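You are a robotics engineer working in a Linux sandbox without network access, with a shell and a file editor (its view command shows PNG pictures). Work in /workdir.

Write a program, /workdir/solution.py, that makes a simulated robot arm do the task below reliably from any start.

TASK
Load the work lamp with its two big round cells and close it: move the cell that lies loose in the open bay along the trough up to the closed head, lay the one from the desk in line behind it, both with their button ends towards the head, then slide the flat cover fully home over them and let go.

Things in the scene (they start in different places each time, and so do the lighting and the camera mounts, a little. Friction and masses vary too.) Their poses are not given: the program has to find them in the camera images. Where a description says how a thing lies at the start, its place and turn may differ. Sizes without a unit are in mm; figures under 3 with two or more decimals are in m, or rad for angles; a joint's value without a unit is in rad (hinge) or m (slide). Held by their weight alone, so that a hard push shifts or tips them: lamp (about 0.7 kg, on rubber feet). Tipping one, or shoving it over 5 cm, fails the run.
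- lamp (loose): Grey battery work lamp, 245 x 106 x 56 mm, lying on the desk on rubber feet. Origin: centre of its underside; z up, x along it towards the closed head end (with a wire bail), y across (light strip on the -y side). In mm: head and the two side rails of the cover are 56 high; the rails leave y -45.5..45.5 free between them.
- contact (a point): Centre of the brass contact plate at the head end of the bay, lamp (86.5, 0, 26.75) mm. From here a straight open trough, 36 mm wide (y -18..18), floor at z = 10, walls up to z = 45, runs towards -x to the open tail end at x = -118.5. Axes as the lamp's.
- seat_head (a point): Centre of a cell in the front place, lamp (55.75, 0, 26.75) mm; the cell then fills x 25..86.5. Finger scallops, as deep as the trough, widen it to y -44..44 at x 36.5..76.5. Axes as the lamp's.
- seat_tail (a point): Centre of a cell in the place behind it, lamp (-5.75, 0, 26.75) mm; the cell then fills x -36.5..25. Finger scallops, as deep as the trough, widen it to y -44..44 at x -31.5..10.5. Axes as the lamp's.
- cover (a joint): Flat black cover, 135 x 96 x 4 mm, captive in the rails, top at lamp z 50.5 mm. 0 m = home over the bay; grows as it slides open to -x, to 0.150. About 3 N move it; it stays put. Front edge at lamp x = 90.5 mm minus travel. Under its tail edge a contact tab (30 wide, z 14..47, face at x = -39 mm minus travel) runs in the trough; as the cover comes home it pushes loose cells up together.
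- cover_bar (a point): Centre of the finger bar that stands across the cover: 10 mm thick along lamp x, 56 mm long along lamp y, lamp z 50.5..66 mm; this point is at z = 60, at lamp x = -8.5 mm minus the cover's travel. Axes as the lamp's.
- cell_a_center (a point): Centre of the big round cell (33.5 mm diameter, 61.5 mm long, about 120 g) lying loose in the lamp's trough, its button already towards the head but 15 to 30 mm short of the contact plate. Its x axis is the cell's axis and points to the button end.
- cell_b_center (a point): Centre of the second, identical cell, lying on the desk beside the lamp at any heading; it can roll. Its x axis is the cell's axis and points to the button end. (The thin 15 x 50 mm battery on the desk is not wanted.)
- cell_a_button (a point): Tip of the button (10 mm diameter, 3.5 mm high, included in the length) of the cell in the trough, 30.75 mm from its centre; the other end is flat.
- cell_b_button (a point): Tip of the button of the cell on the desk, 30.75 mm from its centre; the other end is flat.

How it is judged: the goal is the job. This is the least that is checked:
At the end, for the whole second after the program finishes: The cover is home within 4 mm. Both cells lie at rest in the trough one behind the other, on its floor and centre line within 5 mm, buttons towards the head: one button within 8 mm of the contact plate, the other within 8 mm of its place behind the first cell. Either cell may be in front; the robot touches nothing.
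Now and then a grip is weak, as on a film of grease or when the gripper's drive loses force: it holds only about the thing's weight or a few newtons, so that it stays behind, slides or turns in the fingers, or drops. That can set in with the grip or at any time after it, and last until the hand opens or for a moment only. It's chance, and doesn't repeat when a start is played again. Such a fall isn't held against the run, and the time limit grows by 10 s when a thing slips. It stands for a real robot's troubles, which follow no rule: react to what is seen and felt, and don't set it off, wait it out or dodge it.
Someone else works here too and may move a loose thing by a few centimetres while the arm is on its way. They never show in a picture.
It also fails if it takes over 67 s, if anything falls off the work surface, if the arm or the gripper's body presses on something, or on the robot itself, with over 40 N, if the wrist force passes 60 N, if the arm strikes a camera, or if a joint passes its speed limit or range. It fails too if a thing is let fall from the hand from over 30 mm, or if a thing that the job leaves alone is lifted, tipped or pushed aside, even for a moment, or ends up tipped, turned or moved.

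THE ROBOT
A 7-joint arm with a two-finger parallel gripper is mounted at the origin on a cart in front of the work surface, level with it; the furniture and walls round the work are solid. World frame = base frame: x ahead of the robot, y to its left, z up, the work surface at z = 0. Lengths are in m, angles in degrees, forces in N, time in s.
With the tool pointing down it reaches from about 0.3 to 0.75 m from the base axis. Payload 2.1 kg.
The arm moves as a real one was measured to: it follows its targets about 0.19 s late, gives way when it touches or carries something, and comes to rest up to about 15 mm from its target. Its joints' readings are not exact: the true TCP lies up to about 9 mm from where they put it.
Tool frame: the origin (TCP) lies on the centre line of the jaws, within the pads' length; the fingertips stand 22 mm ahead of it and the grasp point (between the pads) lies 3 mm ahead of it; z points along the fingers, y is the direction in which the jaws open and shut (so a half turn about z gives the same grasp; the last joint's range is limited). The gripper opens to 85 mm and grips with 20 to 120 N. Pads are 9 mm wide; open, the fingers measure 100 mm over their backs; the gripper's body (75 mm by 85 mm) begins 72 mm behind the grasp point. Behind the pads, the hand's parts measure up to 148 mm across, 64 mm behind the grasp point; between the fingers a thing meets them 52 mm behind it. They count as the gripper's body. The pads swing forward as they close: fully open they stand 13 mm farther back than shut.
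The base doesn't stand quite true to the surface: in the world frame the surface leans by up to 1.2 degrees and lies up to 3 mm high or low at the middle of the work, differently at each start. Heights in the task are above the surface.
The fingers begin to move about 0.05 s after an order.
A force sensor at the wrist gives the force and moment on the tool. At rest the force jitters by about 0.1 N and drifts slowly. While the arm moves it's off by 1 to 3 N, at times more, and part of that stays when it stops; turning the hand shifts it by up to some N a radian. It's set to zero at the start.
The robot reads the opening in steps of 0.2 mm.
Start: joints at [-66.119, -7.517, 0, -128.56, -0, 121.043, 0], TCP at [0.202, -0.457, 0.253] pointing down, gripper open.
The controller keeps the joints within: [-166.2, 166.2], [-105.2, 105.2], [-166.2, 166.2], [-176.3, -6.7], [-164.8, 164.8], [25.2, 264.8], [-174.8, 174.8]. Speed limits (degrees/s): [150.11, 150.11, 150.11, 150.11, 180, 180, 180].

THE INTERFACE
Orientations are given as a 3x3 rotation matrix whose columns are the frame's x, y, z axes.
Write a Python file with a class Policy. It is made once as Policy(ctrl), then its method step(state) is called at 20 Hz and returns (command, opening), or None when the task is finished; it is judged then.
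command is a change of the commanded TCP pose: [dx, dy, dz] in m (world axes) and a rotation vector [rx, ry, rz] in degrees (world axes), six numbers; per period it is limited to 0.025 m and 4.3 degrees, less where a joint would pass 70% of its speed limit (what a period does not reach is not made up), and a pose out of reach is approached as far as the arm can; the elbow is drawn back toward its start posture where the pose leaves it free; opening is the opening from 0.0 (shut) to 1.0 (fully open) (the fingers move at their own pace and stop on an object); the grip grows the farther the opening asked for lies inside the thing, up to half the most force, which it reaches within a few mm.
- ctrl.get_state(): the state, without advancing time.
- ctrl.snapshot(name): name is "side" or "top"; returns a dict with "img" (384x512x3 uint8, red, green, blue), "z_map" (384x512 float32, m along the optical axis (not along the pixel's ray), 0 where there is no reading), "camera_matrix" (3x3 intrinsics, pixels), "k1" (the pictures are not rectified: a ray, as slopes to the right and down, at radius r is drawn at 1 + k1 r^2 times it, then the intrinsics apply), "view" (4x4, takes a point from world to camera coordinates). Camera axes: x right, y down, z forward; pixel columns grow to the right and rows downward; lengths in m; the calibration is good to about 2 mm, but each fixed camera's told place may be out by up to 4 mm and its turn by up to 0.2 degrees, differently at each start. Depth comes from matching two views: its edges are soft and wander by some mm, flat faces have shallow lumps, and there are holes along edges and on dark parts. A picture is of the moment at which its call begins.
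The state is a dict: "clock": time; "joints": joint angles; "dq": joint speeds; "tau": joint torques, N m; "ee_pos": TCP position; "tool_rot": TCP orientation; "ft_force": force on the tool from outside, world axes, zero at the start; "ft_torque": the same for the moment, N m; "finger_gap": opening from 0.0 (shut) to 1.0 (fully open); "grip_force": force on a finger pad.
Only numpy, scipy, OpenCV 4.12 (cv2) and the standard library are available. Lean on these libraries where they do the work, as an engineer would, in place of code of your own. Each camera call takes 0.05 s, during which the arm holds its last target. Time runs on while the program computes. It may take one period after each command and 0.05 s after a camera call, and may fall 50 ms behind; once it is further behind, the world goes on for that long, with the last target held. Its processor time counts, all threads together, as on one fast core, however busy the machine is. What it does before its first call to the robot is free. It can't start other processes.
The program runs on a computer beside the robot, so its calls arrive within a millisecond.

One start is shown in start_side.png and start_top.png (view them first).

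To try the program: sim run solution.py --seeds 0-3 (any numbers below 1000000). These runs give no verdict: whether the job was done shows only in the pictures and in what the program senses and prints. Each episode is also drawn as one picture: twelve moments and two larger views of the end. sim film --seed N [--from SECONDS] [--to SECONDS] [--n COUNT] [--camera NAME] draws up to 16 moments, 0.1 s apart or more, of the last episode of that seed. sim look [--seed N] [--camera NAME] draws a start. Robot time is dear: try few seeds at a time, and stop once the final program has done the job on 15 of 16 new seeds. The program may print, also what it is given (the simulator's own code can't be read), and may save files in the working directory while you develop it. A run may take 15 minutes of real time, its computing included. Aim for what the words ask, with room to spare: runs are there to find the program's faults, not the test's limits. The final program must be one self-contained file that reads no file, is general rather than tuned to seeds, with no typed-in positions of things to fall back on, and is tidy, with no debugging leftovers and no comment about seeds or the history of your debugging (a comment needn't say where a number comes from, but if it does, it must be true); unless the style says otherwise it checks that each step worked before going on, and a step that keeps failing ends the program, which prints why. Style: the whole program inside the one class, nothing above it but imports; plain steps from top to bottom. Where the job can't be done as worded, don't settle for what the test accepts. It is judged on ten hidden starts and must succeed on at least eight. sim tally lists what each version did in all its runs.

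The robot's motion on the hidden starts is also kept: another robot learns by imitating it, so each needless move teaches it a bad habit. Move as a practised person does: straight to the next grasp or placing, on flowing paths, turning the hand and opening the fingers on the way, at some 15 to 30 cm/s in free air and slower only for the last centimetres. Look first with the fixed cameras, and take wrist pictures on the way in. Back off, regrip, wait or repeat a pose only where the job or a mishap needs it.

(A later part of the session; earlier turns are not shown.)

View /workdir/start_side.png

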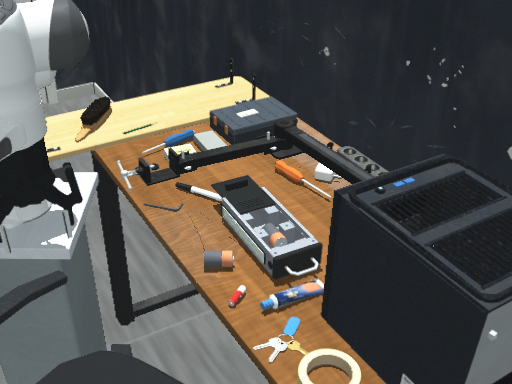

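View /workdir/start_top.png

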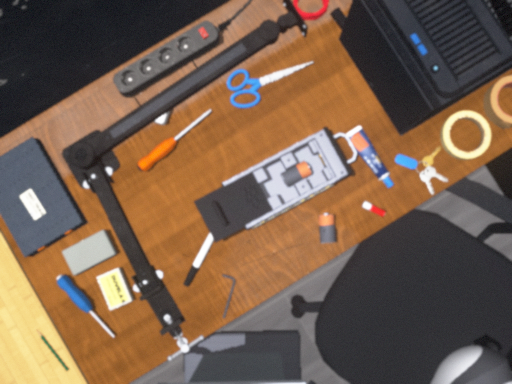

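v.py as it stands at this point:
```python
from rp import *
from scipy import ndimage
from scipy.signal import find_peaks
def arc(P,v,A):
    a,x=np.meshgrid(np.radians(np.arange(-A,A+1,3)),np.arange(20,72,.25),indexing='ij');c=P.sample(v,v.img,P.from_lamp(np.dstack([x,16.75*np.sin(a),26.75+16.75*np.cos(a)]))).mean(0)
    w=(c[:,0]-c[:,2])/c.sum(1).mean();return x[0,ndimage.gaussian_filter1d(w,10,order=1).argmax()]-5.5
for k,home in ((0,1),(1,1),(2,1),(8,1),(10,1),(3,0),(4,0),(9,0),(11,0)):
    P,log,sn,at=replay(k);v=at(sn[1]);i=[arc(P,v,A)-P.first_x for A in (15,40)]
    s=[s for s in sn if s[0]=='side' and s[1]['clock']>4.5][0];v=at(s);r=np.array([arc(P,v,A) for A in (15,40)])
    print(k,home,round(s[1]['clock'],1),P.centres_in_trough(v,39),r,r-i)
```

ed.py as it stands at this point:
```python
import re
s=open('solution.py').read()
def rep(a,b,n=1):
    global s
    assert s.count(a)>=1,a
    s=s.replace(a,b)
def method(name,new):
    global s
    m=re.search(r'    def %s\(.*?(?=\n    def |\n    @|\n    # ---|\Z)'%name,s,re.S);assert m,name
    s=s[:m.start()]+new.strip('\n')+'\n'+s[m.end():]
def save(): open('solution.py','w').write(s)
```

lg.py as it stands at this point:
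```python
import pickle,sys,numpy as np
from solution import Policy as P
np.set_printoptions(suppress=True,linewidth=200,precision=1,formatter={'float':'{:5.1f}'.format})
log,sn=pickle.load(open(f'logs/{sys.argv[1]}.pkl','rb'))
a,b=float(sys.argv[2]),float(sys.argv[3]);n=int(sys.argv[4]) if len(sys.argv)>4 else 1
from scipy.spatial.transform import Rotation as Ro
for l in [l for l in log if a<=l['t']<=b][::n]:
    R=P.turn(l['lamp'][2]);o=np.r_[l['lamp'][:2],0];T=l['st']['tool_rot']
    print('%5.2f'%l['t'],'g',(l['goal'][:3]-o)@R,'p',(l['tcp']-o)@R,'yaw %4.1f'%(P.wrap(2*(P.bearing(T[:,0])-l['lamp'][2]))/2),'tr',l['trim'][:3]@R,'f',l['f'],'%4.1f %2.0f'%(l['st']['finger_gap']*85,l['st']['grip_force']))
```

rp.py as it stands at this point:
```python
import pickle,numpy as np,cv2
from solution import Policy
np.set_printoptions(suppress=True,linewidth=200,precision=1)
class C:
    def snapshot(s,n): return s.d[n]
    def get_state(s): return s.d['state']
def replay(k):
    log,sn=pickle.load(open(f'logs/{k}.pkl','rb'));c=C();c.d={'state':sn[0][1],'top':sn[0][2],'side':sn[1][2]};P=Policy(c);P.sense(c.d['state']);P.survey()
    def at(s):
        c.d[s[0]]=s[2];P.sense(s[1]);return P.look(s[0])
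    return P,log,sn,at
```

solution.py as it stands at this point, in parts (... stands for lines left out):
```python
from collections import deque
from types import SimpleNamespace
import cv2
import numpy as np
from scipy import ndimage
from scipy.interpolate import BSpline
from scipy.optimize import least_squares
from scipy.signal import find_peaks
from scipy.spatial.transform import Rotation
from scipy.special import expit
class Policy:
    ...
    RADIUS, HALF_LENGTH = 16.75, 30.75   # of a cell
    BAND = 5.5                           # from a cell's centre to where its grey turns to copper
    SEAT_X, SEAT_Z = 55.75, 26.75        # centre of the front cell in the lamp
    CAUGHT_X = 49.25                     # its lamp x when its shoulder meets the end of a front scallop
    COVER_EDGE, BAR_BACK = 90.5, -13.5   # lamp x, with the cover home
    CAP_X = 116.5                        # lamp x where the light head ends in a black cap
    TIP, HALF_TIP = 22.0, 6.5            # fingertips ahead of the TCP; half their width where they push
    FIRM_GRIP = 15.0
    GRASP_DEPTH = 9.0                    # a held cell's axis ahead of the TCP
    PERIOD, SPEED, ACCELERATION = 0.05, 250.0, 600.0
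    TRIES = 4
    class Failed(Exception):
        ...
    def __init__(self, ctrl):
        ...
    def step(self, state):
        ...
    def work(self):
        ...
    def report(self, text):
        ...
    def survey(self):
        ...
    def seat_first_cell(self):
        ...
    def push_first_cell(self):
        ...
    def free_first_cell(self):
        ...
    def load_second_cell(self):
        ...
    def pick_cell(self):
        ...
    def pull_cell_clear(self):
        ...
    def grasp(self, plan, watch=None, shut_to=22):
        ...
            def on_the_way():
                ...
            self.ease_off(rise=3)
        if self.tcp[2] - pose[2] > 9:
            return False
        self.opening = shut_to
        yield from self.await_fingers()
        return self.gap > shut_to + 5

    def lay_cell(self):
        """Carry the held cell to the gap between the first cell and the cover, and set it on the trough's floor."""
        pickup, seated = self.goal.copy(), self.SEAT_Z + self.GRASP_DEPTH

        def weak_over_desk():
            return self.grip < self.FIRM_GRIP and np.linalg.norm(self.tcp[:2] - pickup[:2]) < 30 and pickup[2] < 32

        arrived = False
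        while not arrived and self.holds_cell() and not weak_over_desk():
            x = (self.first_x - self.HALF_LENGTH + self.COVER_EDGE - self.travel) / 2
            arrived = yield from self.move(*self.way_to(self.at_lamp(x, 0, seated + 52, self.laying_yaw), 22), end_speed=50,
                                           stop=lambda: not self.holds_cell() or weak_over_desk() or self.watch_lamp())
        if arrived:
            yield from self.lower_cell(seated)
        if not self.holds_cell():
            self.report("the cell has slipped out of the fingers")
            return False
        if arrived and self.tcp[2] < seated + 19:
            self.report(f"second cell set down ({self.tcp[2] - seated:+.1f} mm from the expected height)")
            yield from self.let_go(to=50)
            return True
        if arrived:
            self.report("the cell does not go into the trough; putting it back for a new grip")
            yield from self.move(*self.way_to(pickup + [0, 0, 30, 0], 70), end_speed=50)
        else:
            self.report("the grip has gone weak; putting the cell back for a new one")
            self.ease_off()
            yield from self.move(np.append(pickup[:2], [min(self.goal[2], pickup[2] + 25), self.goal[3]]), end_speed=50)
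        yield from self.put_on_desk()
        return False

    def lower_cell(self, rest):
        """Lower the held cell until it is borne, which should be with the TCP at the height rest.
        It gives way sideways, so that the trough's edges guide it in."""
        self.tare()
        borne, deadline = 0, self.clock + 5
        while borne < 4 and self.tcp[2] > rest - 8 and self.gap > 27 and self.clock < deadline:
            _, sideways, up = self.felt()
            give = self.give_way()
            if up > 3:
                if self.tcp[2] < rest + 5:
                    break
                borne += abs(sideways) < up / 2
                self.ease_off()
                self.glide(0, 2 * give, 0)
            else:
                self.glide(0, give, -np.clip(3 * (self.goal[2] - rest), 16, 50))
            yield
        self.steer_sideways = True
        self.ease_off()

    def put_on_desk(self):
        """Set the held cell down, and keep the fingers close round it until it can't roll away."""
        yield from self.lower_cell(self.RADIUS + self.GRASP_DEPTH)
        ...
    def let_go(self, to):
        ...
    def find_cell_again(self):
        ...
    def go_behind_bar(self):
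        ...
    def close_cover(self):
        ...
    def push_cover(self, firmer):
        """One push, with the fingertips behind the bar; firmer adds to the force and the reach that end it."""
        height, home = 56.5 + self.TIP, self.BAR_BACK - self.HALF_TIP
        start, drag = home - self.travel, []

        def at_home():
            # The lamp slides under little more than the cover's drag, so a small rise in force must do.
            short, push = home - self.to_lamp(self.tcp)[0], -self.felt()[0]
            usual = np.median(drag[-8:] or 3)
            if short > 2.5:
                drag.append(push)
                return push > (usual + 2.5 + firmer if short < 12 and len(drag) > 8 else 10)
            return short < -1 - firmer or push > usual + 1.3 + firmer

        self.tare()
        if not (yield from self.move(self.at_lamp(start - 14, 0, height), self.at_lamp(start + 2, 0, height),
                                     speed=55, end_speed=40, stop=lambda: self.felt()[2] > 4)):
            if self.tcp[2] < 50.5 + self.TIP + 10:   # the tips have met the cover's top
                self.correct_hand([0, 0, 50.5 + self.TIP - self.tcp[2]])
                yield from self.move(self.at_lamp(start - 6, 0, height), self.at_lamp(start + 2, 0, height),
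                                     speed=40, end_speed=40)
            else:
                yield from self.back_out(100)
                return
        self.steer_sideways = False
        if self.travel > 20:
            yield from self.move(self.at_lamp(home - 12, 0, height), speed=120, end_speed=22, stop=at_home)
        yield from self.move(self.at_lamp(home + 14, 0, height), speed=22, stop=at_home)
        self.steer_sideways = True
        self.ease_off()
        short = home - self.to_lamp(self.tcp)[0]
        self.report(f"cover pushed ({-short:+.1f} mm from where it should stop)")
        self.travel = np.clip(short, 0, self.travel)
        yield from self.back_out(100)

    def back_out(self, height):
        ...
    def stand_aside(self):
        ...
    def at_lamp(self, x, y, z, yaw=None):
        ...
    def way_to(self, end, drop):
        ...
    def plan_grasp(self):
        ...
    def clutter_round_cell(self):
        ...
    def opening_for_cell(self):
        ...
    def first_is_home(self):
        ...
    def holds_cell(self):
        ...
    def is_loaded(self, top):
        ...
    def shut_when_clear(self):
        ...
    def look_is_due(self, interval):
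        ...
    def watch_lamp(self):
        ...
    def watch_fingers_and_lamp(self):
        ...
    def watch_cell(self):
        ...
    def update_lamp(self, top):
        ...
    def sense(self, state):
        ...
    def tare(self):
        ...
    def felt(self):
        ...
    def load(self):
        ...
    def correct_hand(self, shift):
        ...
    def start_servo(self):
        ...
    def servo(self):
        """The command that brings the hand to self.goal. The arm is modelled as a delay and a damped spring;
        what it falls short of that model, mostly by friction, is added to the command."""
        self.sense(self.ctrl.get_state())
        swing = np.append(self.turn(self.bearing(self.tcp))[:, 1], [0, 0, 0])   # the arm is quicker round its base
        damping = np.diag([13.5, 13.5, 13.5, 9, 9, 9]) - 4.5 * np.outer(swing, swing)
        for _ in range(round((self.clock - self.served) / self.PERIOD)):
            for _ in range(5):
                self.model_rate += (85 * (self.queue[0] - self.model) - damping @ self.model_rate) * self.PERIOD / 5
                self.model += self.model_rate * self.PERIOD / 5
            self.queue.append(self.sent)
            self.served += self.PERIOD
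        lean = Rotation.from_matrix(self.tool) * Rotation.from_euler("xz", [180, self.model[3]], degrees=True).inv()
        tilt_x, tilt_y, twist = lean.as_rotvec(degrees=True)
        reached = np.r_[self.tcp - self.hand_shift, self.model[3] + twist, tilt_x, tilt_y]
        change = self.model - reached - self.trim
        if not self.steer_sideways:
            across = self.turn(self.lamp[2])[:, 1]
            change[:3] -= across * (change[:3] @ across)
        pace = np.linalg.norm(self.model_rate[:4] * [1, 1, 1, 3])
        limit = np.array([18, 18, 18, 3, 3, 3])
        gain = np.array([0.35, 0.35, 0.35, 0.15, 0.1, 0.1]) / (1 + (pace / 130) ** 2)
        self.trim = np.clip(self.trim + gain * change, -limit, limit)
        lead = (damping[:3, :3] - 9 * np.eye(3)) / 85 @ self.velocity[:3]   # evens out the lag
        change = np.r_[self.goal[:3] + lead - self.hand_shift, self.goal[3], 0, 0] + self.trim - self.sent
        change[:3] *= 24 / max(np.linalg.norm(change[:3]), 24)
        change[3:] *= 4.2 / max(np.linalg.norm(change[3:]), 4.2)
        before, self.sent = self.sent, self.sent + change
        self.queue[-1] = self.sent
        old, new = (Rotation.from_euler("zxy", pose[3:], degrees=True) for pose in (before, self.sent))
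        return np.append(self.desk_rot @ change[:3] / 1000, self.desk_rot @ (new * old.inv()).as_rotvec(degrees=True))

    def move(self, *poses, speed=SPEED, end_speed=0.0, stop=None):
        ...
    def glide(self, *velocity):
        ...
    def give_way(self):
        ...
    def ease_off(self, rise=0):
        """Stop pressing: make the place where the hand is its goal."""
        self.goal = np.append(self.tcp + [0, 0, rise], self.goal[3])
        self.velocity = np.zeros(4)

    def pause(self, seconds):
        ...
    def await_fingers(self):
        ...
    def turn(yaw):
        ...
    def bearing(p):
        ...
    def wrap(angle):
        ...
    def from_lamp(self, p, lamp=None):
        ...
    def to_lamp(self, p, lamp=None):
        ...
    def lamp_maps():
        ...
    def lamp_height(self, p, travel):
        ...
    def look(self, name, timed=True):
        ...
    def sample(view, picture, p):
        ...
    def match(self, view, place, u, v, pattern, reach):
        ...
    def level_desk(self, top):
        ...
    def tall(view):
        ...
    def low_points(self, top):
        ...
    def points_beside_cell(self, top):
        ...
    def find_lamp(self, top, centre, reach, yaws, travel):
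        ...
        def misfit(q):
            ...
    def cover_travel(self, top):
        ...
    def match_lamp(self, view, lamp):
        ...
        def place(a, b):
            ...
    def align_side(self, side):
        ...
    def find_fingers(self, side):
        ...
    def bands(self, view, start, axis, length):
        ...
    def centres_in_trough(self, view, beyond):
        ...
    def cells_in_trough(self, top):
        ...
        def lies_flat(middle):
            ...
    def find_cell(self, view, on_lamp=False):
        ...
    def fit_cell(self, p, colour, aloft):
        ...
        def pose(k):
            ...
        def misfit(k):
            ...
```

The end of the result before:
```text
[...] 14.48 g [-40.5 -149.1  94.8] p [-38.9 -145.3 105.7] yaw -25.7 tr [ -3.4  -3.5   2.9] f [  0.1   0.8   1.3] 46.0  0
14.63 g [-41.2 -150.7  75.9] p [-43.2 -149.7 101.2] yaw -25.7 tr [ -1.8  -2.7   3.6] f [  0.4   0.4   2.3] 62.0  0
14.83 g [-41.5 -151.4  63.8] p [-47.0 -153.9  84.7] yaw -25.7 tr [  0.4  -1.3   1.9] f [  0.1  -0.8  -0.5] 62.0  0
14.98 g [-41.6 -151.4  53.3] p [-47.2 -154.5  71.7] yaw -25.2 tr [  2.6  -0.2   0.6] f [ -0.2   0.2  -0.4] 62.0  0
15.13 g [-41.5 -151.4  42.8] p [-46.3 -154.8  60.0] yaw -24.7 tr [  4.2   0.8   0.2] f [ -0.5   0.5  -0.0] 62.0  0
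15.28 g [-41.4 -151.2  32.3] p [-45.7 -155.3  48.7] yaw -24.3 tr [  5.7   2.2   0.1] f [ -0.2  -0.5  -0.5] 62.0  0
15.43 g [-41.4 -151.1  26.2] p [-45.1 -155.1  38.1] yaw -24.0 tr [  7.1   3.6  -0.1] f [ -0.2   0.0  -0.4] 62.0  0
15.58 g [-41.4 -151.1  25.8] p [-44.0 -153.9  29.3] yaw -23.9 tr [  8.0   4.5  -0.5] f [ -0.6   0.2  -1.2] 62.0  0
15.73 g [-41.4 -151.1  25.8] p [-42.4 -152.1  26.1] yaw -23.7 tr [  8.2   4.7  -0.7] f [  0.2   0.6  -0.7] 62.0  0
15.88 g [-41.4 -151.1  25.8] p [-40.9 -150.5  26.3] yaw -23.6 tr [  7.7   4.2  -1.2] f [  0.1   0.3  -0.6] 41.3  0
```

```bash
cd /workdir; cat > v.py <<'E'
from rp import *
for k in (0,1,2,3,4,8,9,10,11,22,23):
    P,log,sn,at=replay(k);c0=P.cell.copy()
    i=[i for i in range(1,len(log)) if log[i]['op']==50 and log[i-1]['op']==22 and log[i]['tcp'][2]<45 and P.to_lamp(log[i]['tcp'])[0]<10 and abs(P.to_lamp(log[i]['tcp'])[1])<10][0]
    j=[j for j in range(1,i) if log[j]['st']['grip_force']>30 and log[j-1]['st']['grip_force']<=30][-1]
    g=(log[j]['tcp']-log[j]['cell'][:3])@P.turn(log[j]['cell'][3])
    s=[s for s in sn if s[0]=='top' and s[1]['clock']>log[i]['t']]
    if s: print(k,'dyaw %.0f'%P.wrap(c0[3]-P.lamp[2]),'grasp err',g,'rel',P.to_lamp(log[i]['tcp']),np.array(P.cells_in_trough(at(s[0]))),'hs',log[i]['hs']@P.turn(P.lamp[2]))
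P,log,sn,at=replay(23);T=P.turn(P.lamp[2])
for l in log:
    if 9.7<l['t']<10.7 or 35.5<l['t']<35.9: print(round(l['t'],2),l['st']['ft_force']@T,l['st']['ft_torque']@T*1000)
E
python3 v.py; cat > ident3.py <<'E'
import pickle,numpy as np,itertools
np.set_printoptions(suppress=True,linewidth=200,precision=2)
D=[]
for k in (8,9,10,11,12,13,14,15,22,23):
    log,_=pickle.load(open(f'logs/{k}.pkl','rb'))
    t=np.array([l['t'] for l in log]);m=np.array([l['model'][:3] for l in log]);p=np.array([l['tcp']-l['hs'] for l in log]);g=np.array([l['goal'][:3] for l in log]);f=np.array([np.linalg.norm(l['f']) for l in log])
    a=np.arctan2(p[:,1],p[:,0]);cy=lambda v:np.c_[v[:,0]*np.cos(a)+v[:,1]*np.sin(a),-v[:,0]*np.sin(a)+v[:,1]*np.cos(a),v[:,2]]
    gd=np.c_[[np.interp(t-.18,t,g[:,j]) for j in range(3)]].T
    v=np.gradient(m,t,axis=0);D.append((t,cy(m-p),cy(v),cy(np.gradient(v,t,axis=0)),cy(np.r_[np.zeros((1,3)),np.diff(gd,axis=0)]),(t>1.5)&((f<2.5)|(p[:,2]>95))))
def play(d,w):
    s=0;o=[]
    for x in d: s=min(1,max(-1,s+x/w));o.append(s)
    return np.array(o)
Y=np.concatenate([d[1][d[5]] for d in D]);V=np.concatenate([np.c_[d[2],d[3],d[0]*0+1][d[5]] for d in D])
def fit(F):
    c=np.linalg.lstsq(F,Y,rcond=None)[0];return np.sqrt(((F@c-Y)**2).mean(0)),c
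print(Y.std(0),fit(V))
for w in (1,3,6):
    S={th:np.concatenate([play(d[4]@[np.cos(np.radians(th)),0,np.sin(np.radians(th))],w)[d[5]] for d in D]) for th in range(-90,90,15)};St=np.concatenate([play(d[4][:,1],w)[d[5]] for d in D])
    for n in (1,2):
        b=min((np.linalg.norm(fit(np.c_[V,St,np.array([S[t] for t in c]).T])[0]),c) for c in itertools.combinations(S,n));r=fit(np.c_[V,St,np.array([S[t] for t in b[1]]).T]);print(w,b[1],r[0]);print(r[1].T*np.r_[[1e3]*6,[1]*(2+n)])
E
python3 ident3.py
```

```text
0 dyaw -57 grasp err [-0.5  3.4  9.8] rel [-11.1  -1.3  37.3] [-11.8  55.8] hs [-6.2  0.  -1.5]
1 dyaw 122 grasp err [-0.3 -2.   8.2] rel [-16.4  -0.5  35.3] [-24.5  55. ] hs [-0.4  2.  -2.9]
2 dyaw -25 grasp err [1.  4.9 8.2] rel [-10.6  -0.5  35.7] [-12.2  54.8] hs [ 1.7 -1.6  0.3]
3 dyaw -25 grasp err [ 0.4  5.6 10.6] rel [-13.3  -0.   38. ] [-13.8  49.8] hs [ 0.4 -5.2  2.9]
4 dyaw -24 grasp err [ 0.5  5.3 10.6] rel [-12.8  -1.3  37.7] [-12.5  50. ] hs [2.4 0.8 6.1]
[6.07 2.62 3.53] (array([3.39, 2.37, 2.23]), array([[ 0.04, -0.01, -0.03],
       [-0.02,  0.  ,  0.01],
       [-0.03,  0.  ,  0.01],
       [-0.  ,  0.  ,  0.  ],
       [ 0.  ,  0.  , -0.  ],
       [ 0.01, -0.  , -0.  ],
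       [ 4.05,  0.24,  1.72]]))
1 (-15,) [2.86 2.25 2.04]
[[ 17.63  -8.72  -8.43  -3.12   0.98   9.61   3.05   0.13   3.48]
 [ -9.18  11.31   3.48  -0.67   0.03  -1.58   0.12  -1.1   -0.21]
 [-22.74  -1.69   0.92   3.95  -1.37  -0.45   2.21   0.66  -1.26]]
1 (-90, -15) [2.66 2.23 2.01]
[[ 19.18  -8.69   5.74  -2.93   1.81   9.72   2.93   0.24   2.15   2.34]
 [ -9.6   11.3   -0.33  -0.73  -0.19  -1.61   0.15  -1.13  -0.58   0.1 ]
 [-22.23  -1.68   5.58   4.01  -1.1   -0.41   2.17   0.7    0.71  -1.64]]
3 (-15,) [2.57 2.26 1.94]
[[ 12.08  -7.96  -7.1   -1.85   0.12   7.91   2.8    0.23   4.3 ]
 [-10.7   10.75   3.37  -0.66  -0.05  -1.43   0.18  -1.    -0.19]
 [-17.25  -1.18  -1.1    3.15  -0.95   0.31   2.34   0.37  -1.92]]
3 (-90, -15) [2.25 2.24 1.92]
[[ 13.01  -7.74  11.67  -1.55   0.9    7.45   2.55   0.49   2.63   3.06]
 [-10.92  10.69  -1.15  -0.73  -0.24  -1.33   0.24  -1.07  -0.63   0.11]
 [-17.04  -1.13   3.05   3.22  -0.78   0.21   2.28   0.43   0.58  -2.2 ]]
6 (-15,) [2.31 2.24 1.94]
[[ 10.89  -6.81 -11.53  -1.21  -0.72   6.24   2.82  -0.09   4.58]
 [-10.07  10.96   2.63  -0.69  -0.15  -1.3    0.19  -1.1   -0.29]
 [-18.05  -1.08   2.2    2.92  -0.6    0.87   2.27   0.49  -1.84]]
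6 (-90, -15) [1.97 2.22 1.94]
[[ 11.39  -6.67   7.76  -0.87  -0.26   4.9    2.49   0.28   2.64   3.4 ]
 [-10.18  10.93  -1.66  -0.76  -0.26  -1.     0.26  -1.18  -0.59  -0.03]
 [-18.01  -1.07   3.83   2.95  -0.56   0.76   2.24   0.52   0.22  -1.94]]
Traceback (most recent call last):
  File "/workdir/v.py", line 4, in <module>
    i=[i for i in range(1,len(log)) if log[i]['op']==50 and log[i-1]['op']==22 and log[i]['tcp'][2]<45 and P.to_lamp(log[i]['tcp'])[0]<10 and abs(P.to_lamp(log[i]['tcp'])[1])<10][0]
      ~~~~~~~~~~~~~~~~~~~~~~~~~~~~~~~~~~~~~~~~~~~~~~~~~~~~~~~~~~~~~~~~~~~~~~~~~~~~~~~~~~~~~~~~~~~~~~~~~~~~~~~~~~~~~~~~~~~~~~~~~~~~~~~~~~~~~~~~~~~~~~~~~~~~~~~~~~~~~~~~~~~~~~~~~~~~^^^
IndexError: list index out of range
```

```bash
cd /workdir; sed -i "s/log\[i-1\]\['op'\]==22 and/log[i-1]['op']==22 and log[i]['t']>9 and/; s/log\[i\]\['op'\]==50/44<log[i]['op']<55/" v.py; python3 v.py | tail -n +6
```

```text
8 dyaw -23 grasp err [-0.2  0.6 10.9] rel [-10.7   0.5  37.7] [-8.8 54.8] hs [-4.1 -2.7 -2.3]
9 dyaw -25 grasp err [ 0.3  1.3 11.1] rel [-13.9  -0.6  38.5] [-14.8  51.2] hs [-0.9 -5.  -1. ]
10 dyaw -24 grasp err [-0.   0.7 10.8] rel [-13.   -0.1  37.9] [-13.  55.] hs [-4.1  3.  -0.4]
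11 dyaw -25 grasp err [ 0.2  2.4 11.3] rel [-16.1   0.5  39.2] [-18.8  49.8] hs [-1.5  0.5 -4.6]
22 dyaw -25 grasp err [-0.   0.9 10.7] rel [-13.6   1.4  38.1] [-14.2  55.2] hs [-8.6 -2.6 -4.2]
23 dyaw -25 grasp err [ 0.6  1.9 10.5] rel [-14.3  -0.3  38.5] [-19.8  54.2] hs [-2.5  1.5 -4.4]
9.73 [ 1.   0.6 -0.5] [ 51.2 -23.    1. ]
9.78 [-0.1  0.6 -0.7] [ 91.8 -34.6   1.8]
9.83 [ 0.5  0.6 -1.3] [ 86.2 -27.7  -3.3]
9.88 [ 0.7  1.  -1.3] [ 59.6 -13.9   2.9]
9.93 [ 0.3 -0.3 -1.3] [31.4 -2.5 -2.4]
9.98 [ 0.5 -0.1 -2.9] [ 8.2 -2.1  4.9]
10.03 [-0.3 -1.1  1. ] [-308.9    4.1   38.4]
10.08 [-0.8 -1.   3.4] [-300.5  414.    43.4]
10.13 [-0.8 -0.9  3.2] [-165.7  335.    23.9]
10.18 [ 0.  -0.3  1.1] [-70.8 151.3  20. ]
10.23 [ 0.4 -0.8  0.2] [-85.   82.4   6.3]
10.28 [ 0.7 -0.5 -0.1] [-60.9 -35.2   5.5]
10.33 [ 0.8 -0.2  0.6] [  35.4 -120.3   -9.2]
10.38 [0.8 0.2 2.2] [ 146.1 -203.5  -31. ]
10.43 [0.7 0.4 3.7] [372.3 -75.8 -55.2]
10.48 [0.6 0.2 5.2] [263.3  28.3 -40.8]
10.53 [0.1 0.  5.5] [172.1 223.8 -21.5]
10.58 [-0.9 -1.3  4.5] [-297.7  432.4   34. ]
10.63 [-0.6 -1.1  3. ] [-195.5  302.2   26.8]
10.68 [-0.4 -0.9  2. ] [-177.   242.6   19.6]
35.53 [ 0.1  0.8 -1. ] [ 255.1 -198.1  -23. ]
35.58 [-0.2  1.  -0.9] [270.4 -48.3 -14.2]
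35.63 [ 0.4  0.8 -1.1] [195.1 -29.6  -9.4]
35.68 [ 0.2  1.1 -0.9] [159.6 -18.7  -5.6]
35.73 [-0.4 -0.7  4.9] [-300.3  153.7   -2.8]
35.78 [-0.2  0.2  0.8] [ 48.  124.9   2.9]
35.83 [0.2 0.2 0.1] [11.   4.   0.1]
35.88 [0.  0.2 0.4] [ 2.5 -0.8 -1.5]
```

```bash
cd /workdir; cat > e8.py <<'E'
from ed import *
method('lay_cell','''
    def lay_cell(self):
        """Carry the held cell to the gap between the first cell and the cover, and set it on the trough's floor.
        Returns whether it lies there."""
        pickup, seated = self.goal.copy(), self.tcp[2] - self.cell[2] + self.SEAT_Z

        def weak_over_desk():
            return self.grip < self.FIRM_GRIP and np.linalg.norm(self.tcp[:2] - pickup[:2]) < 30 and pickup[2] < 32

        def interrupted():
            return not self.holds_cell() or weak_over_desk()

        arrived = False
        while not arrived and not interrupted():
            x = (self.first_x - self.HALF_LENGTH + self.COVER_EDGE - self.travel) / 2 + 1
            above = self.at_lamp(x, 0, seated + 56, self.laying_yaw)
            arrived = yield from self.move(*self.way_to(above, 20), end_speed=50,
                                           stop=lambda: interrupted() or self.watch_lamp())
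        if arrived and (yield from self.enter_trough(seated)):
            self.report("second cell set down in the trough")
            yield from self.let_go(to=50)
            return True
        if not self.holds_cell():
            self.report("the cell has slipped out of the fingers")
            return False
        if arrived:
            self.report("the cell does not go into the trough; putting it back for a new grip")
            yield from self.move(*self.way_to(pickup + [0, 0, 30, 0], 70), end_speed=50)
        else:
            self.report("the grip has gone weak; putting the cell back for a new one")
            self.ease_off()
            yield from self.move(np.append(pickup[:2], [min(self.goal[2], pickup[2] + 25), self.goal[3]]), end_speed=50)
        yield from self.put_on_desk()
        return False

    def enter_trough(self, seated):
        """Lower the held cell to the trough's floor. If it is stopped on the way, the height tells by what:
        the cover's edge behind it is met sooner than the first cell in front. Returns whether it got down."""
        for _ in range(self.TRIES + 1):
            yield from self.lower_cell(seated)
            if not self.holds_cell() or self.tcp[2] < seated + 16:
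                return self.holds_cell()
            on_cover = self.tcp[2] > seated + 37
            self.report(f"the cell rests on the {'cover' if on_cover else 'first cell'}; moving it along")
            x, y, z = self.to_lamp(self.tcp)
            yield from self.move(self.at_lamp(x, 0, z + 5), self.at_lamp(x + (4 if on_cover else -4), 0, z + 5), speed=40)
            yield from self.pause(0.25)
        return False
''')
rep("while borne < 4 and","while borne < 2 and")
rep("""                self.glide(0, give, -np.clip(3 * (self.goal[2] - rest), 16, 50))
""","""                astray = np.linalg.norm(self.goal[:2] - self.tcp[:2]) > 3 and 42 < self.tcp[2] - rest < 58
                self.glide(0, give, -np.clip(3 * (self.goal[2] - rest), 16, 20 if astray else 50))
""")
rep("""        self.steer_sideways = True
        self.served,""","""        self.sliding, self.last_goal, self.friction = np.zeros(2), self.goal, np.zeros(6)
        self.steer_sideways = True
        self.served,""")
rep("""            self.queue.append(self.sent)
""","""            self.queue.append(self.queue[-1])
""")
rep("""        change = np.r_[self.goal[:3] + lead - self.hand_shift, self.goal[3], 0, 0] + self.trim - self.sent
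""","""        moved, self.last_goal = (self.goal - self.last_goal)[:3] @ radial, self.goal.copy()
        self.sliding = np.clip(self.sliding + np.array([moved[0] - 0.26 * moved[2], -moved[2]]) / 5, -1, 1)
        outwards, downwards = self.sliding
        friction = np.append(radial @ [3.4 * outwards + 2.6 * downwards, 0, -1.9 * outwards], [0, 0, 0])
        change = np.r_[self.goal[:3] + lead - self.hand_shift, self.goal[3], 0, 0] + self.trim + friction - self.sent
""")
rep("self.queue[-1] = self.sent","self.queue[-1] = self.sent - friction")
rep("self.sliding, self.last_goal, self.friction = np.zeros(2), self.goal, np.zeros(6)","self.sliding, self.last_goal = np.zeros(2), self.goal.copy()")
rep("""        swing = np.append(self.turn(self.bearing(self.tcp))[:, 1], [0, 0, 0])""","""        radial = self.turn(self.bearing(self.tcp))
        swing = np.append(radial[:, 1], [0, 0, 0])""")
rep("""        self.goal = np.append(self.tcp + [0, 0, rise], self.goal[3])
""","""        self.goal = np.append(self.tcp + [0, 0, rise], self.goal[3])
""")
save()
E
python3 e8.py; cat solution.py devtail.py > dev.py; sim run dev.py --seeds 6-9 | grep -v 'drawn\|fingers [0-9]'
```

```text
seed 6: ran (21.25 s, 0.4 s of it while the program computed)
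  peaks (forces smoothed over 0.04 s; joint_speed as a share of its limit): {'wrist_N': 4.53, 'joint_speed': 0.43}
  printed:
      5.5 s  first cell pushed up to the head
    [54.25] 56.4097015177174
     13.3 s  second cell set down in the trough
     15.2 s  both cells lie in the trough
     17.9 s  cover pushed (+1.0 mm from where it should stop)
     19.8 s  the cover is seen -0.5 mm open
     19.8 s  both cells are in and the cover is home
    log 24 lamp [608.5   4.1 -68.3] travel 150 A 54.8 cell [449. -18.  17. 128.] hs [-0.9  4.7 -5. ]
seed 7: ran (24.16 s, 0.36 s of it while the program computed)
  peaks (forces smoothed over 0.04 s; joint_speed as a share of its limit): {'wrist_N': 4.23, 'joint_speed': 0.37}
  printed:
      5.3 s  first cell pushed up to the head
    [54.75] 57.65281955073037
     12.3 s  second cell set down in the trough
     14.0 s  both cells lie in the trough
     16.6 s  cover pushed (+1.5 mm from where it should stop)
     18.5 s  the lamp is seen 9 mm from where it was
     18.5 s  the cover is seen 5.4 mm open
     20.8 s  cover pushed (+0.5 mm from where it should stop)
     22.7 s  the lamp is seen 3 mm from where it was
     22.7 s  the cover is seen -0.6 mm open
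     22.7 s  both cells are in and the cover is home
    log 25 lamp [624.6 -43.8 -71.6] travel 138 A 54.8 cell [ 480.  -35.   17. -144.] hs [ 0.2  6.2 -2.3]
seed 8: ran (20.57 s, 0.37 s of it while the program computed)
  peaks (forces smoothed over 0.04 s; joint_speed as a share of its limit): {'wrist_N': 5.96, 'joint_speed': 0.46}
  printed:
      5.2 s  first cell pushed up to the head
    [55.25] 57.118772077958354
     12.7 s  second cell set down in the trough
     14.5 s  both cells lie in the trough
     17.2 s  cover pushed (+2.0 mm from where it should stop)
     19.1 s  the lamp is seen 5 mm from where it was
     19.1 s  the cover is seen -0.8 mm open
     19.1 s  both cells are in and the cover is home
    log 26 lamp [585.1 -31.5 -58. ] travel 148 A 55.2 cell [ 460. -117.   17. -159.] hs [-2.3  5.7  0.2]
seed 9: ran (21.06 s, 0.41 s of it while the program computed)
  peaks (forces smoothed over 0.04 s; joint_speed as a share of its limit): {'wrist_N': 4.67, 'joint_speed': 0.41}
  printed:
      5.5 s  first cell pushed up to the head
    [53.75] 56.005708535335664
     13.2 s  second cell set down in the trough
     15.0 s  both cells lie in the trough
     17.7 s  cover pushed (+1.4 mm from where it should stop)
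     19.6 s  the lamp is seen 3 mm from where it was
     19.6 s  the cover is seen -0.6 mm open
     19.6 s  both cells are in and the cover is home
    log 27 lamp [613.8 -16.1 -57.9] travel 147 A 54.2 cell [493. -90.  17. 138.] hs [ 3.1  6.7 -1.3]
4 run
```

```bash
cd /workdir; python3 lg.py 25 13.8 17 2; echo; python3 lg.py 26 14.8 17.6 2;echo; python3 lg.py 26 11 12.8 2; python3 lg.py 26 3 5.3 2; sed -i 's/for k in (0,1,2,3,4,8,9,10,11,22,23)/for k in (24,25,26,27)/' v.py;  python3 v.py | head -4
```

View /workdir/pics/film_37_7.png

```text
13.83 g [-166.6   0.0 107.7] p [-129.5  -2.2 114.3] yaw  1.4 tr [ -3.1   0.4   2.3] f [ -0.5  -0.3   1.1]  0.0  0
13.93 g [-171.6   0.0 100.0] p [-152.5  -0.9 112.4] yaw  1.3 tr [ -2.7   0.5   2.6] f [ -1.7  -0.1  -0.0]  0.0  0
14.08 g [-171.9  -0.0  92.5] p [-173.4  -0.8 106.4] yaw  1.1 tr [ -2.4   0.6   2.4] f [ -0.3  -0.1   0.4]  0.0  0
14.18 g [-171.9  -0.0  87.0] p [-177.6  -1.7 102.4] yaw  0.9 tr [ -2.2   1.5   1.2] f [  0.4  -0.3   0.7]  0.0  0
14.28 g [-170.5  -0.0  81.9] p [-176.8  -1.6  98.3] yaw  0.7 tr [ -2.0   2.0  -0.1] f [  0.5  -0.1   0.7]  0.0  0
14.38 g [-165.6  -0.0  79.5] p [-174.9  -0.9  92.3] yaw  0.4 tr [ -1.5   2.0  -0.8] f [  0.8   0.5   0.1]  0.0  0
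14.48 g [-160.2  -0.0  78.6] p [-172.7  -0.7  85.2] yaw  0.1 tr [ -0.9   2.0  -0.9] f [  0.7  -0.3  -0.3]  0.0  0
14.58 g [-155.8  -0.0  78.5] p [-169.3  -1.2  79.4] yaw -0.2 tr [ -0.4   2.5  -0.1] f [  0.9   0.8  -0.5]  0.0  0
14.68 g [-147.3   0.0  78.5] p [-164.4  -2.0  76.2] yaw -0.6 tr [  0.1   2.5   0.8] f [  0.8  -0.1  -0.2]  0.0  0
14.78 g [-135.3   0.0  78.5] p [-159.2  -2.0  75.8] yaw -1.1 tr [  0.7   2.5   1.4] f [  0.5  -0.2  -0.2]  0.0  0
14.88 g [-123.3   0.0  78.5] p [-154.3  -1.5  76.3] yaw -1.2 tr [  1.9   2.5   1.6] f [ -2.2  -0.5  -0.7] -0.0  1
14.98 g [-111.3   0.0  78.5] p [-147.9  -1.3  76.2] yaw -1.0 tr [  3.9   2.5   2.0] f [ -2.1  -1.6   0.0] -0.0  1
15.08 g [-99.3   0.0  78.5] p [-137.5  -0.9  76.3] yaw -0.8 tr [  5.9   2.5   2.4] f [ -2.2   0.0  -0.3] -0.0  1
15.18 g [-87.3   0.0  78.5] p [-123.6  -0.4  76.3] yaw -0.7 tr [  7.5   2.5   2.8] f [ -2.7   0.2  -1.5] -0.0  1
15.28 g [-75.3   0.0  78.5] p [-107.8   0.2  76.4] yaw -0.5 tr [  8.4   2.5   3.2] f [ -1.2   0.0  -0.7] -0.0  1
15.38 g [-63.3   0.0  78.5] p [-92.2   0.6  76.5] yaw -0.4 tr [  8.7   2.5   3.6] f [ -1.9   0.2  -0.2] -0.0  1
15.48 g [-51.3   0.0  78.5] p [-77.9   0.6  76.6] yaw -0.3 tr [  8.6   2.5   4.0] f [ -2.5  -0.2  -1.9] -0.0  1
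15.58 g [-39.6   0.0  78.5] p [-64.9   0.6  76.7] yaw -0.2 tr [  8.3   2.5   4.3] f [ -1.8  -1.0  -2.4] -0.0  1
15.68 g [-33.2   0.0  78.5] p [-52.8   0.5  76.9] yaw -0.1 tr [  8.0   2.5   4.6] f [ -2.3  -0.2  -2.0] -0.0  1
15.78 g [-32.0   0.0  78.5] p [-41.5   0.4  77.2] yaw -0.0 tr [  7.7   2.5   4.9] f [ -1.0   0.3  -1.3]  0.0  1
15.88 g [-29.8  -0.0  78.5] p [-32.8   0.3  77.3] yaw -0.0 tr [  7.4   2.5   5.2] f [ -1.5  -0.1  -1.1]  0.0  1
15.98 g [-27.6  -0.0  78.5] p [-28.3   0.2  77.3] yaw -0.0 tr [  7.1   2.5   5.5] f [ -1.4  -0.8  -0.8]  0.0  1
16.08 g [-25.4  -0.0  78.5] p [-26.9   0.3  77.4] yaw  0.0 tr [  6.7   2.5   5.8] f [ -1.3  -0.9  -0.9]  0.0  1
16.18 g [-23.2  -0.0  78.5] p [-26.4   0.4  77.7] yaw  0.1 tr [  6.4   2.5   6.0] f [ -1.8  -0.7  -1.0]  0.0  1
16.28 g [-21.0  -0.0  78.5] p [-25.4   0.6  78.2] yaw  0.1 tr [  6.2   2.5   5.9] f [ -1.9  -0.5  -1.4]  0.0  1
16.38 g [-18.8  -0.0  78.5] p [-23.9   0.8  78.7] yaw  0.1 tr [  6.1   2.5   5.8] f [ -1.8  -0.5  -1.0]  0.0  1
16.48 g [-16.6  -0.0  78.5] p [-21.9   0.8  78.8] yaw  0.1 tr [  6.1   2.5   5.7] f [ -1.6  -0.3  -0.7]  0.0  1
16.58 g [-14.4  -0.0  78.5] p [-19.6   0.7  78.8] yaw  0.1 tr [  6.2   2.5   5.6] f [ -1.8  -0.9  -0.6]  0.0  1
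16.68 g [-22.3   0.7  81.2] p [-17.3   0.7  78.8] yaw  0.1 tr [  6.3   2.1   5.6] f [ -1.9  -0.2  -0.7]  0.0  1
16.78 g [-26.7   0.7  90.5] p [-15.8   0.6  78.9] yaw  0.0 tr [  6.3   1.9   5.5] f [ -1.1  -0.3  -1.1]  0.0  1
16.88 g [-27.5   0.7 100.0] p [-15.9   0.8  79.6] yaw  0.0 tr [  5.4   1.7   6.1] f [  0.7   0.4  -1.2]  0.0  0
16.98 g [-27.5   0.7 117.7] p [-15.9   1.1  85.8] yaw  0.0 tr [  3.2   1.6   6.8] f [  1.0   0.1  -1.3]  0.0  0

14.83 g [-178.2  -0.0  80.4] p [-184.0  -0.8  96.6] yaw  0.2 tr [ -2.8   2.1  -0.5] f [  0.6  -0.6  -0.6]  0.0  0
14.93 g [-172.9  -0.0  78.9] p [-183.1   0.1  90.5] yaw  0.0 tr [ -2.3   1.8  -1.5] f [  0.9  -0.6  -0.3]  0.0  0
15.03 g [-167.4  -0.0  78.5] p [-181.3   0.1  83.7] yaw -0.2 tr [ -1.7   1.7  -1.5] f [  0.9  -0.5  -0.1]  0.0  0
15.13 g [-162.3   0.0  78.5] p [-177.6  -1.0  78.1] yaw -0.7 tr [ -1.1   2.0  -0.5] f [  0.7  -0.2  -1.0]  0.0  0
15.23 g [-151.3   0.0  78.5] p [-172.5  -1.4  75.4] yaw -1.2 tr [ -0.4   2.0   0.5] f [  0.9  -0.8  -1.1]  0.0  0
15.33 g [-139.3   0.0  78.5] p [-166.7  -0.4  75.4] yaw -1.5 tr [  0.4   2.0   1.1] f [ -1.9  -1.5  -1.5] -0.0  1
15.43 g [-127.3   0.0  78.5] p [-160.6   0.1  75.3] yaw -1.3 tr [  1.7   2.0   1.6] f [ -2.7  -2.3  -0.9] -0.0  1
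15.53 g [-115.3   0.0  78.5] p [-151.6   0.7  75.5] yaw -1.0 tr [  3.4   2.0   2.1] f [ -3.3  -0.9  -1.3] -0.0  1
15.63 g [-103.3   0.0  78.5] p [-139.7   1.3  75.6] yaw -0.7 tr [  5.1   2.0   2.7] f [ -2.5  -0.7  -1.2] -0.0  1
15.73 g [-91.3   0.0  78.5] p [-125.8   1.4  75.7] yaw -0.6 tr [  6.5   2.0   3.2] f [ -1.6  -1.2  -2.4] -0.0  1
15.83 g [-79.3   0.0  78.5] p [-111.1   1.3  76.0] yaw -0.5 tr [  7.3   2.0   3.7] f [ -1.4  -1.5  -2.6] -0.0  1
15.93 g [-67.3   0.0  78.5] p [-96.7   1.2  76.4] yaw -0.4 tr [  7.7   2.0   4.1] f [ -1.6  -0.6  -2.6] -0.0  1
16.03 g [-55.3   0.0  78.5] p [-83.0   1.2  76.9] yaw -0.3 tr [  7.8   2.0   4.3] f [ -1.5  -1.4  -2.2] -0.0  1
16.13 g [-43.3   0.0  78.5] p [-70.3   1.2  77.3] yaw -0.2 tr [  7.7   2.0   4.5] f [ -2.1  -0.8  -2.4] -0.0  1
16.23 g [-34.7   0.0  78.5] p [-58.2   1.1  77.6] yaw -0.2 tr [  7.7   2.0   4.7] f [ -1.5  -1.0  -2.1] -0.0  1
16.33 g [-32.0   0.0  78.5] p [-46.5   1.1  77.8] yaw -0.1 tr [  7.7   2.0   4.8] f [ -1.5  -0.2  -2.0] -0.0  1
16.43 g [-29.8  -0.0  78.5] p [-36.5   1.0  77.8] yaw -0.1 tr [  7.7   2.0   5.0] f [ -1.5  -0.7  -2.3] -0.0  1
16.53 g [-27.6  -0.0  78.5] p [-30.3   1.0  77.8] yaw -0.1 tr [  7.5   2.0   5.2] f [ -1.3  -1.0  -1.6] -0.0  1
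16.63 g [-25.4  -0.0  78.5] p [-27.5   1.0  77.8] yaw -0.1 tr [  7.2   2.0   5.4] f [ -1.5  -1.1  -1.6] -0.0  1
16.73 g [-23.2  -0.0  78.5] p [-26.2   1.0  77.9] yaw -0.0 tr [  7.0   2.0   5.5] f [ -1.6  -1.0  -1.5] -0.0  1
16.83 g [-21.0  -0.0  78.5] p [-25.1   1.0  77.9] yaw  0.0 tr [  6.8   2.0   5.7] f [ -1.5  -1.4  -1.8] -0.0  1
16.93 g [-18.8  -0.0  78.5] p [-23.6   1.0  77.9] yaw  0.1 tr [  6.7   2.0   5.8] f [ -2.0  -1.0  -1.5] -0.0  1
17.03 g [-16.6  -0.0  78.5] p [-21.9   0.9  77.9] yaw  0.1 tr [  6.8   2.0   6.0] f [ -1.8  -1.3  -1.6] -0.0  1
17.13 g [-14.4  -0.0  78.5] p [-20.0   0.9  78.0] yaw  0.0 tr [  7.0   2.0   6.1] f [ -2.2  -0.7  -1.6] -0.0  1
17.23 g [-19.4   0.9  78.6] p [-18.0   0.9  78.0] yaw  0.0 tr [  7.3   1.7   6.3] f [ -2.1  -1.4  -1.5] -0.0  1
17.33 g [-24.4   0.9  84.0] p [-16.3   1.0  78.0] yaw  0.0 tr [  7.7   1.3   6.4] f [ -1.9  -0.9  -1.6] -0.0  1
17.43 g [-27.0   0.9  97.2] p [-16.2   1.0  78.0] yaw  0.0 tr [  7.9   1.1   6.8] f [ -1.0  -0.8  -2.0] -0.0  1
17.53 g [-27.0   0.9 109.0] p [-16.0   1.3  81.1] yaw  0.0 tr [  6.2   0.9   7.4] f [  1.4  -0.9  -2.0]  0.0  0

11.03 g [-15.1  -0.0  78.0] p [-17.3   0.8  85.7] yaw -0.6 tr [  3.1   0.9   4.6] f [ -0.4  -0.1  -1.0] 30.0 61
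11.13 g [-15.1  -0.0  74.5] p [-18.2   0.0  81.1] yaw  0.2 tr [  4.0   1.2   5.4] f [ -0.3  -0.4  -0.9] 30.0 61
11.23 g [-15.1  -0.0  72.5] p [-18.1  -0.6  77.6] yaw  0.7 tr [  4.9   1.5   5.5] f [ -0.4  -0.6  -0.4] 30.0 61
11.33 g [-15.1  -0.0  67.5] p [-17.1  -0.7  75.3] yaw  1.0 tr [  5.3   1.6   5.1] f [ -0.0  -0.6  -0.3] 30.0 61
11.43 g [-15.1  -0.0  62.5] p [-15.7  -0.3  73.5] yaw  1.1 tr [  5.2   1.5   4.6] f [ -0.7  -0.5  -0.2] 30.0 61
11.53 g [-15.1  -0.0  57.5] p [-14.4   0.4  70.5] yaw  1.0 tr [  4.9   1.2   4.0] f [  0.2  -0.1  -0.2] 30.0 61
11.63 g [-15.1  -0.0  52.5] p [-13.5   1.0  65.7] yaw  1.0 tr [  4.3   0.8   3.6] f [ -0.1  -0.1  -0.6] 30.0 61
11.73 g [-15.1  -0.0  47.6] p [-12.9   1.4  59.9] yaw  1.0 tr [  3.7   0.4   3.5] f [ -0.1  -0.2   0.1] 30.0 61
11.83 g [-15.1  -0.0  44.0] p [-12.6   1.7  53.9] yaw  1.0 tr [  3.0   0.2   3.7] f [ -0.1  -1.5   0.1] 30.0 61
11.93 g [-15.1  -0.0  41.3] p [-12.3   1.5  48.5] yaw  1.0 tr [  2.3  -0.2   4.0] f [  0.0  -0.4  -0.6] 30.0 61
12.03 g [-15.1  -0.0  39.4] p [-12.1   1.6  44.4] yaw  1.0 tr [  1.4  -0.7   4.1] f [ -0.1  -0.5  -0.6] 30.0 61
12.13 g [-15.1  -0.0  37.8] p [-12.0   1.6  41.7] yaw  1.1 tr [  0.5  -1.1   4.0] f [ -0.5  -1.0  -0.3] 30.0 61
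12.23 g [-15.1  -0.0  36.2] p [-12.0   1.6  40.1] yaw  1.1 tr [ -0.4  -1.5   3.8] f [ -0.1  -0.5  -0.4] 30.0 61
12.33 g [-15.1  -0.0  34.6] p [-12.3   1.6  38.9] yaw  1.2 tr [ -1.2  -1.8   3.5] f [ -0.5  -0.1  -0.1] 30.0 61
12.43 g [-15.1  -0.0  33.0] p [-12.6   1.5  37.7] yaw  1.2 tr [ -1.8  -2.2   3.1] f [  0.0  -0.1  -0.1] 30.0 61
12.53 g [-15.1  -0.0  31.4] p [-13.0   1.5  36.2] yaw  1.2 tr [ -2.3  -2.5   2.8] f [ -0.1   0.2  -0.4] 30.0 61
12.63 g [-15.1  -0.0  29.8] p [-13.4   1.5  34.6] yaw  1.2 tr [ -2.8  -2.9   2.5] f [ -0.4  -0.2   2.8] 30.0 61
12.73 g [-13.3   1.6  34.5] p [-13.3   1.6  34.5] yaw  1.1 tr [ -3.4  -3.3   1.6] f [ -1.2  -1.2   6.2] 30.0 62
 3.08 g [-27.0  -0.0  95.1] p [-25.0 -20.6 116.0] yaw -0.5 tr [  0.8   3.5  -0.3] f [  2.0  -0.5   0.8]  0.0  0
 3.18 g [-27.0   0.1  91.5] p [-30.4  -6.4 104.8] yaw -0.2 tr [  1.5   3.6  -0.3] f [ -0.8   1.3  -0.3]  0.0  0
 3.28 g [-26.9   0.2  84.5] p [-33.2   0.4  95.0] yaw -0.1 tr [  2.5   3.8   0.5] f [ -0.8   0.8  -1.4]  5.9  0
 3.38 g [-26.8   0.2  77.5] p [-32.3   2.2  87.7] yaw -0.2 tr [  3.2   4.0   1.9] f [  0.2   0.4  -0.4]  9.1  0
 3.48 g [-26.6   0.2  70.5] p [-29.5   1.9  82.0] yaw -0.4 tr [  3.3   3.9   2.8] f [ -0.1  -0.0  -0.1]  9.1  0
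 3.58 g [-25.7   0.1  63.6] p [-27.1   1.4  77.0] yaw -0.5 tr [  3.2   3.5   3.0] f [  0.4  -0.3   0.3]  9.1  0
 3.68 g [-22.6   0.0  57.3] p [-25.9   1.4  71.8] yaw -0.6 tr [  3.1   3.0   2.8] f [  0.3   0.5   0.1]  9.1  0
 3.78 g [-16.8   0.0  53.6] p [-25.3   1.6  66.1] yaw -0.6 tr [  3.2   2.6   2.5] f [  0.5   0.4   0.3]  9.1  0
 3.88 g [-12.0  -0.0  53.0] p [-23.8   1.5  60.3] yaw -0.7 tr [  3.3   2.4   2.2] f [  0.6   0.2  -0.4]  9.1  0
 3.98 g [ -8.5  -0.0  53.0] p [-19.9   1.2  56.2] yaw -0.9 tr [  3.5   2.4   1.9] f [ -0.7  -0.0  -0.5]  9.1  0
 4.08 g [ -5.0   0.1  53.0] p [-14.4   0.8  54.4] yaw -1.1 tr [  3.6   2.3   1.5] f [ -0.8  -0.3  -0.3]  9.1  0
 4.18 g [ -1.5   0.3  53.0] p [ -8.8   0.4  54.1] yaw -1.1 tr [  3.4   2.1   1.1] f [ -0.3  -0.3  -0.2]  9.1  0
 4.28 g [  2.0   0.5  53.0] p [ -4.0   0.4  54.2] yaw -0.8 tr [  2.8   1.9   0.7] f [ -0.8   0.2  -0.4]  9.1  0
 4.38 g [  5.4   0.7  53.0] p [ -0.2   0.6  54.2] yaw -0.5 tr [  2.3   1.8   0.3] f [ -1.3  -0.1   0.1]  9.1  0
 4.48 g [  8.9   0.9  53.0] p [  3.2   0.7  54.1] yaw -0.1 tr [  1.7   1.7   0.1] f [ -0.4  -0.6   0.4]  9.1  0
 4.58 g [ 11.0   1.0  53.0] p [  6.5   0.9  53.9] yaw  0.2 tr [  1.2   1.7  -0.1] f [ -0.4  -0.3   0.9]  9.1  0
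 4.68 g [ 13.0   1.1  53.0] p [ 10.0   0.8  53.5] yaw  0.5 tr [  0.5   1.8  -0.2] f [ -0.8  -0.1   0.7]  9.1  0
 4.78 g [ 15.0   1.1  53.0] p [ 12.9   0.6  53.1] yaw  0.6 tr [ -0.2   2.0  -0.1] f [ -0.7  -0.1   0.1]  9.1  0
 4.88 g [ 17.0   1.1  53.0] p [ 14.9   0.8  52.7] yaw  0.7 tr [ -0.8   2.1   0.1] f [ -0.5  -0.1   0.5]  9.1  0
 4.98 g [ 19.0   1.1  53.0] p [ 16.3   1.3  52.5] yaw  0.7 tr [ -1.2   1.9   0.2] f [ -0.8  -0.6   0.5]  9.1  0
 5.08 g [ 21.0   1.1  53.0] p [ 17.8   1.8  52.3] yaw  0.7 tr [ -1.5   1.7   0.4] f [ -0.7  -0.6   0.2]  9.1  0
 5.18 g [ 23.0   1.1  53.0] p [ 19.5   2.1  52.1] yaw  0.7 tr [ -1.8   1.4   0.7] f [ -0.6  -0.6   0.1]  9.1  0
24 dyaw -164 grasp err [-0.2 -1.4  7.5] rel [-14.9   0.6  34.8] [-13.2  54.8] hs [-4.7  0.9 -5. ]
25 dyaw -73 grasp err [-115.1   82.1   73.3] rel [-8.2  0.6 39.1] [-9.2 54.8] hs [-5.8  2.1 -2.3]
26 dyaw -101 grasp err [-0.9 -0.   7.5] rel [-13.3   1.6  34.5] [-13.8  55.2] hs [-6.1  1.   0.2]
27 dyaw -164 grasp err [-0.1 -0.2  7.3] rel [-14.4   0.4  34.4] [-14.8  54.2] hs [-4.   6.3 -1.3]
```

```text
The path /workdir/pics/film_37_7.png does not exist. Please provide a valid path.
```

```bash
cd /workdir; cat > exp.py <<'E'
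_B2=Policy
class Policy(_B2):
    def step(s,st):
        if getattr(s,'steer_sideways',1)==0 and s.tcp[2]>70 and s.clock-getattr(s,'tl',0)>.28:
            s.tl=st['clock']; s.ctrl.snapshot('side')
        return super().step(st)
E
cat solution.py devtail.py exp.py > dev.py; sim run dev.py --seeds 7 | grep -v 'drawn\|fingers [0-9]'; cat > v.py <<'E'
from rp import *
import sys
P,log,sn,at=replay(int(sys.argv[1]));t0=P.travel
for s in sn:
    t=s[1]['clock']
    if t>13 and s[0]=='side':
        v=at(s);l=min(log,key=lambda l:abs(l['t']-t));x=P.to_lamp(l['tcp'])[0];P.travel=np.clip(-20-x,0,t0)
        print(round(t,1),round(x,1),P.match_lamp(v,P.lamp)@P.turn(P.lamp[2])[:2,:2],l['f'])
E
python3 v.py 28
```

```text
seed 7: ran (24.28 s, 0.43 s of it while the program computed)
  peaks (forces smoothed over 0.04 s; joint_speed as a share of its limit): {'wrist_N': 6.27, 'joint_speed': 0.37}
  printed:
      5.5 s  first cell pushed up to the head
    [55.25] 57.50408952500341
     12.6 s  second cell set down in the trough
     14.3 s  both cells lie in the trough
     16.9 s  cover pushed (+1.3 mm from where it should stop)
     18.9 s  the lamp is seen 7 mm from where it was
     18.9 s  the cover is seen 4.8 mm open
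     21.0 s  cover pushed (-0.8 mm from where it should stop)
     22.9 s  the cover is seen -0.2 mm open
     22.9 s  both cells are in and the cover is home
    log 28 lamp [624.6 -43.8 -71.6] travel 138 A 54.8 cell [ 480.  -35.   17. -144.] hs [ 0.2  6.4 -2.9]
1 run
15.0 -166.9 [1. 0.] [ 0.8  0.5 -0.4]
15.3 -148.5 [1. 0.] [-2.4 -0.2 -0.5]
15.7 -100.8 [5. 1.] [-2.  -1.1 -1.8]
16.1 -53.4 [7. 1.] [-3.7 -1.  -1.7]
16.4 -27.4 [6. 1.] [-1.5 -0.6 -2.5]
16.8 -24.1 [7. 1.] [-2.  0. -2.]
20.6 -28.3 [8. 1.] [-0.2 -0.6 -0.1]
21.0 -14.7 [7. 1.] [-2.1 -0.8  1.6]
```

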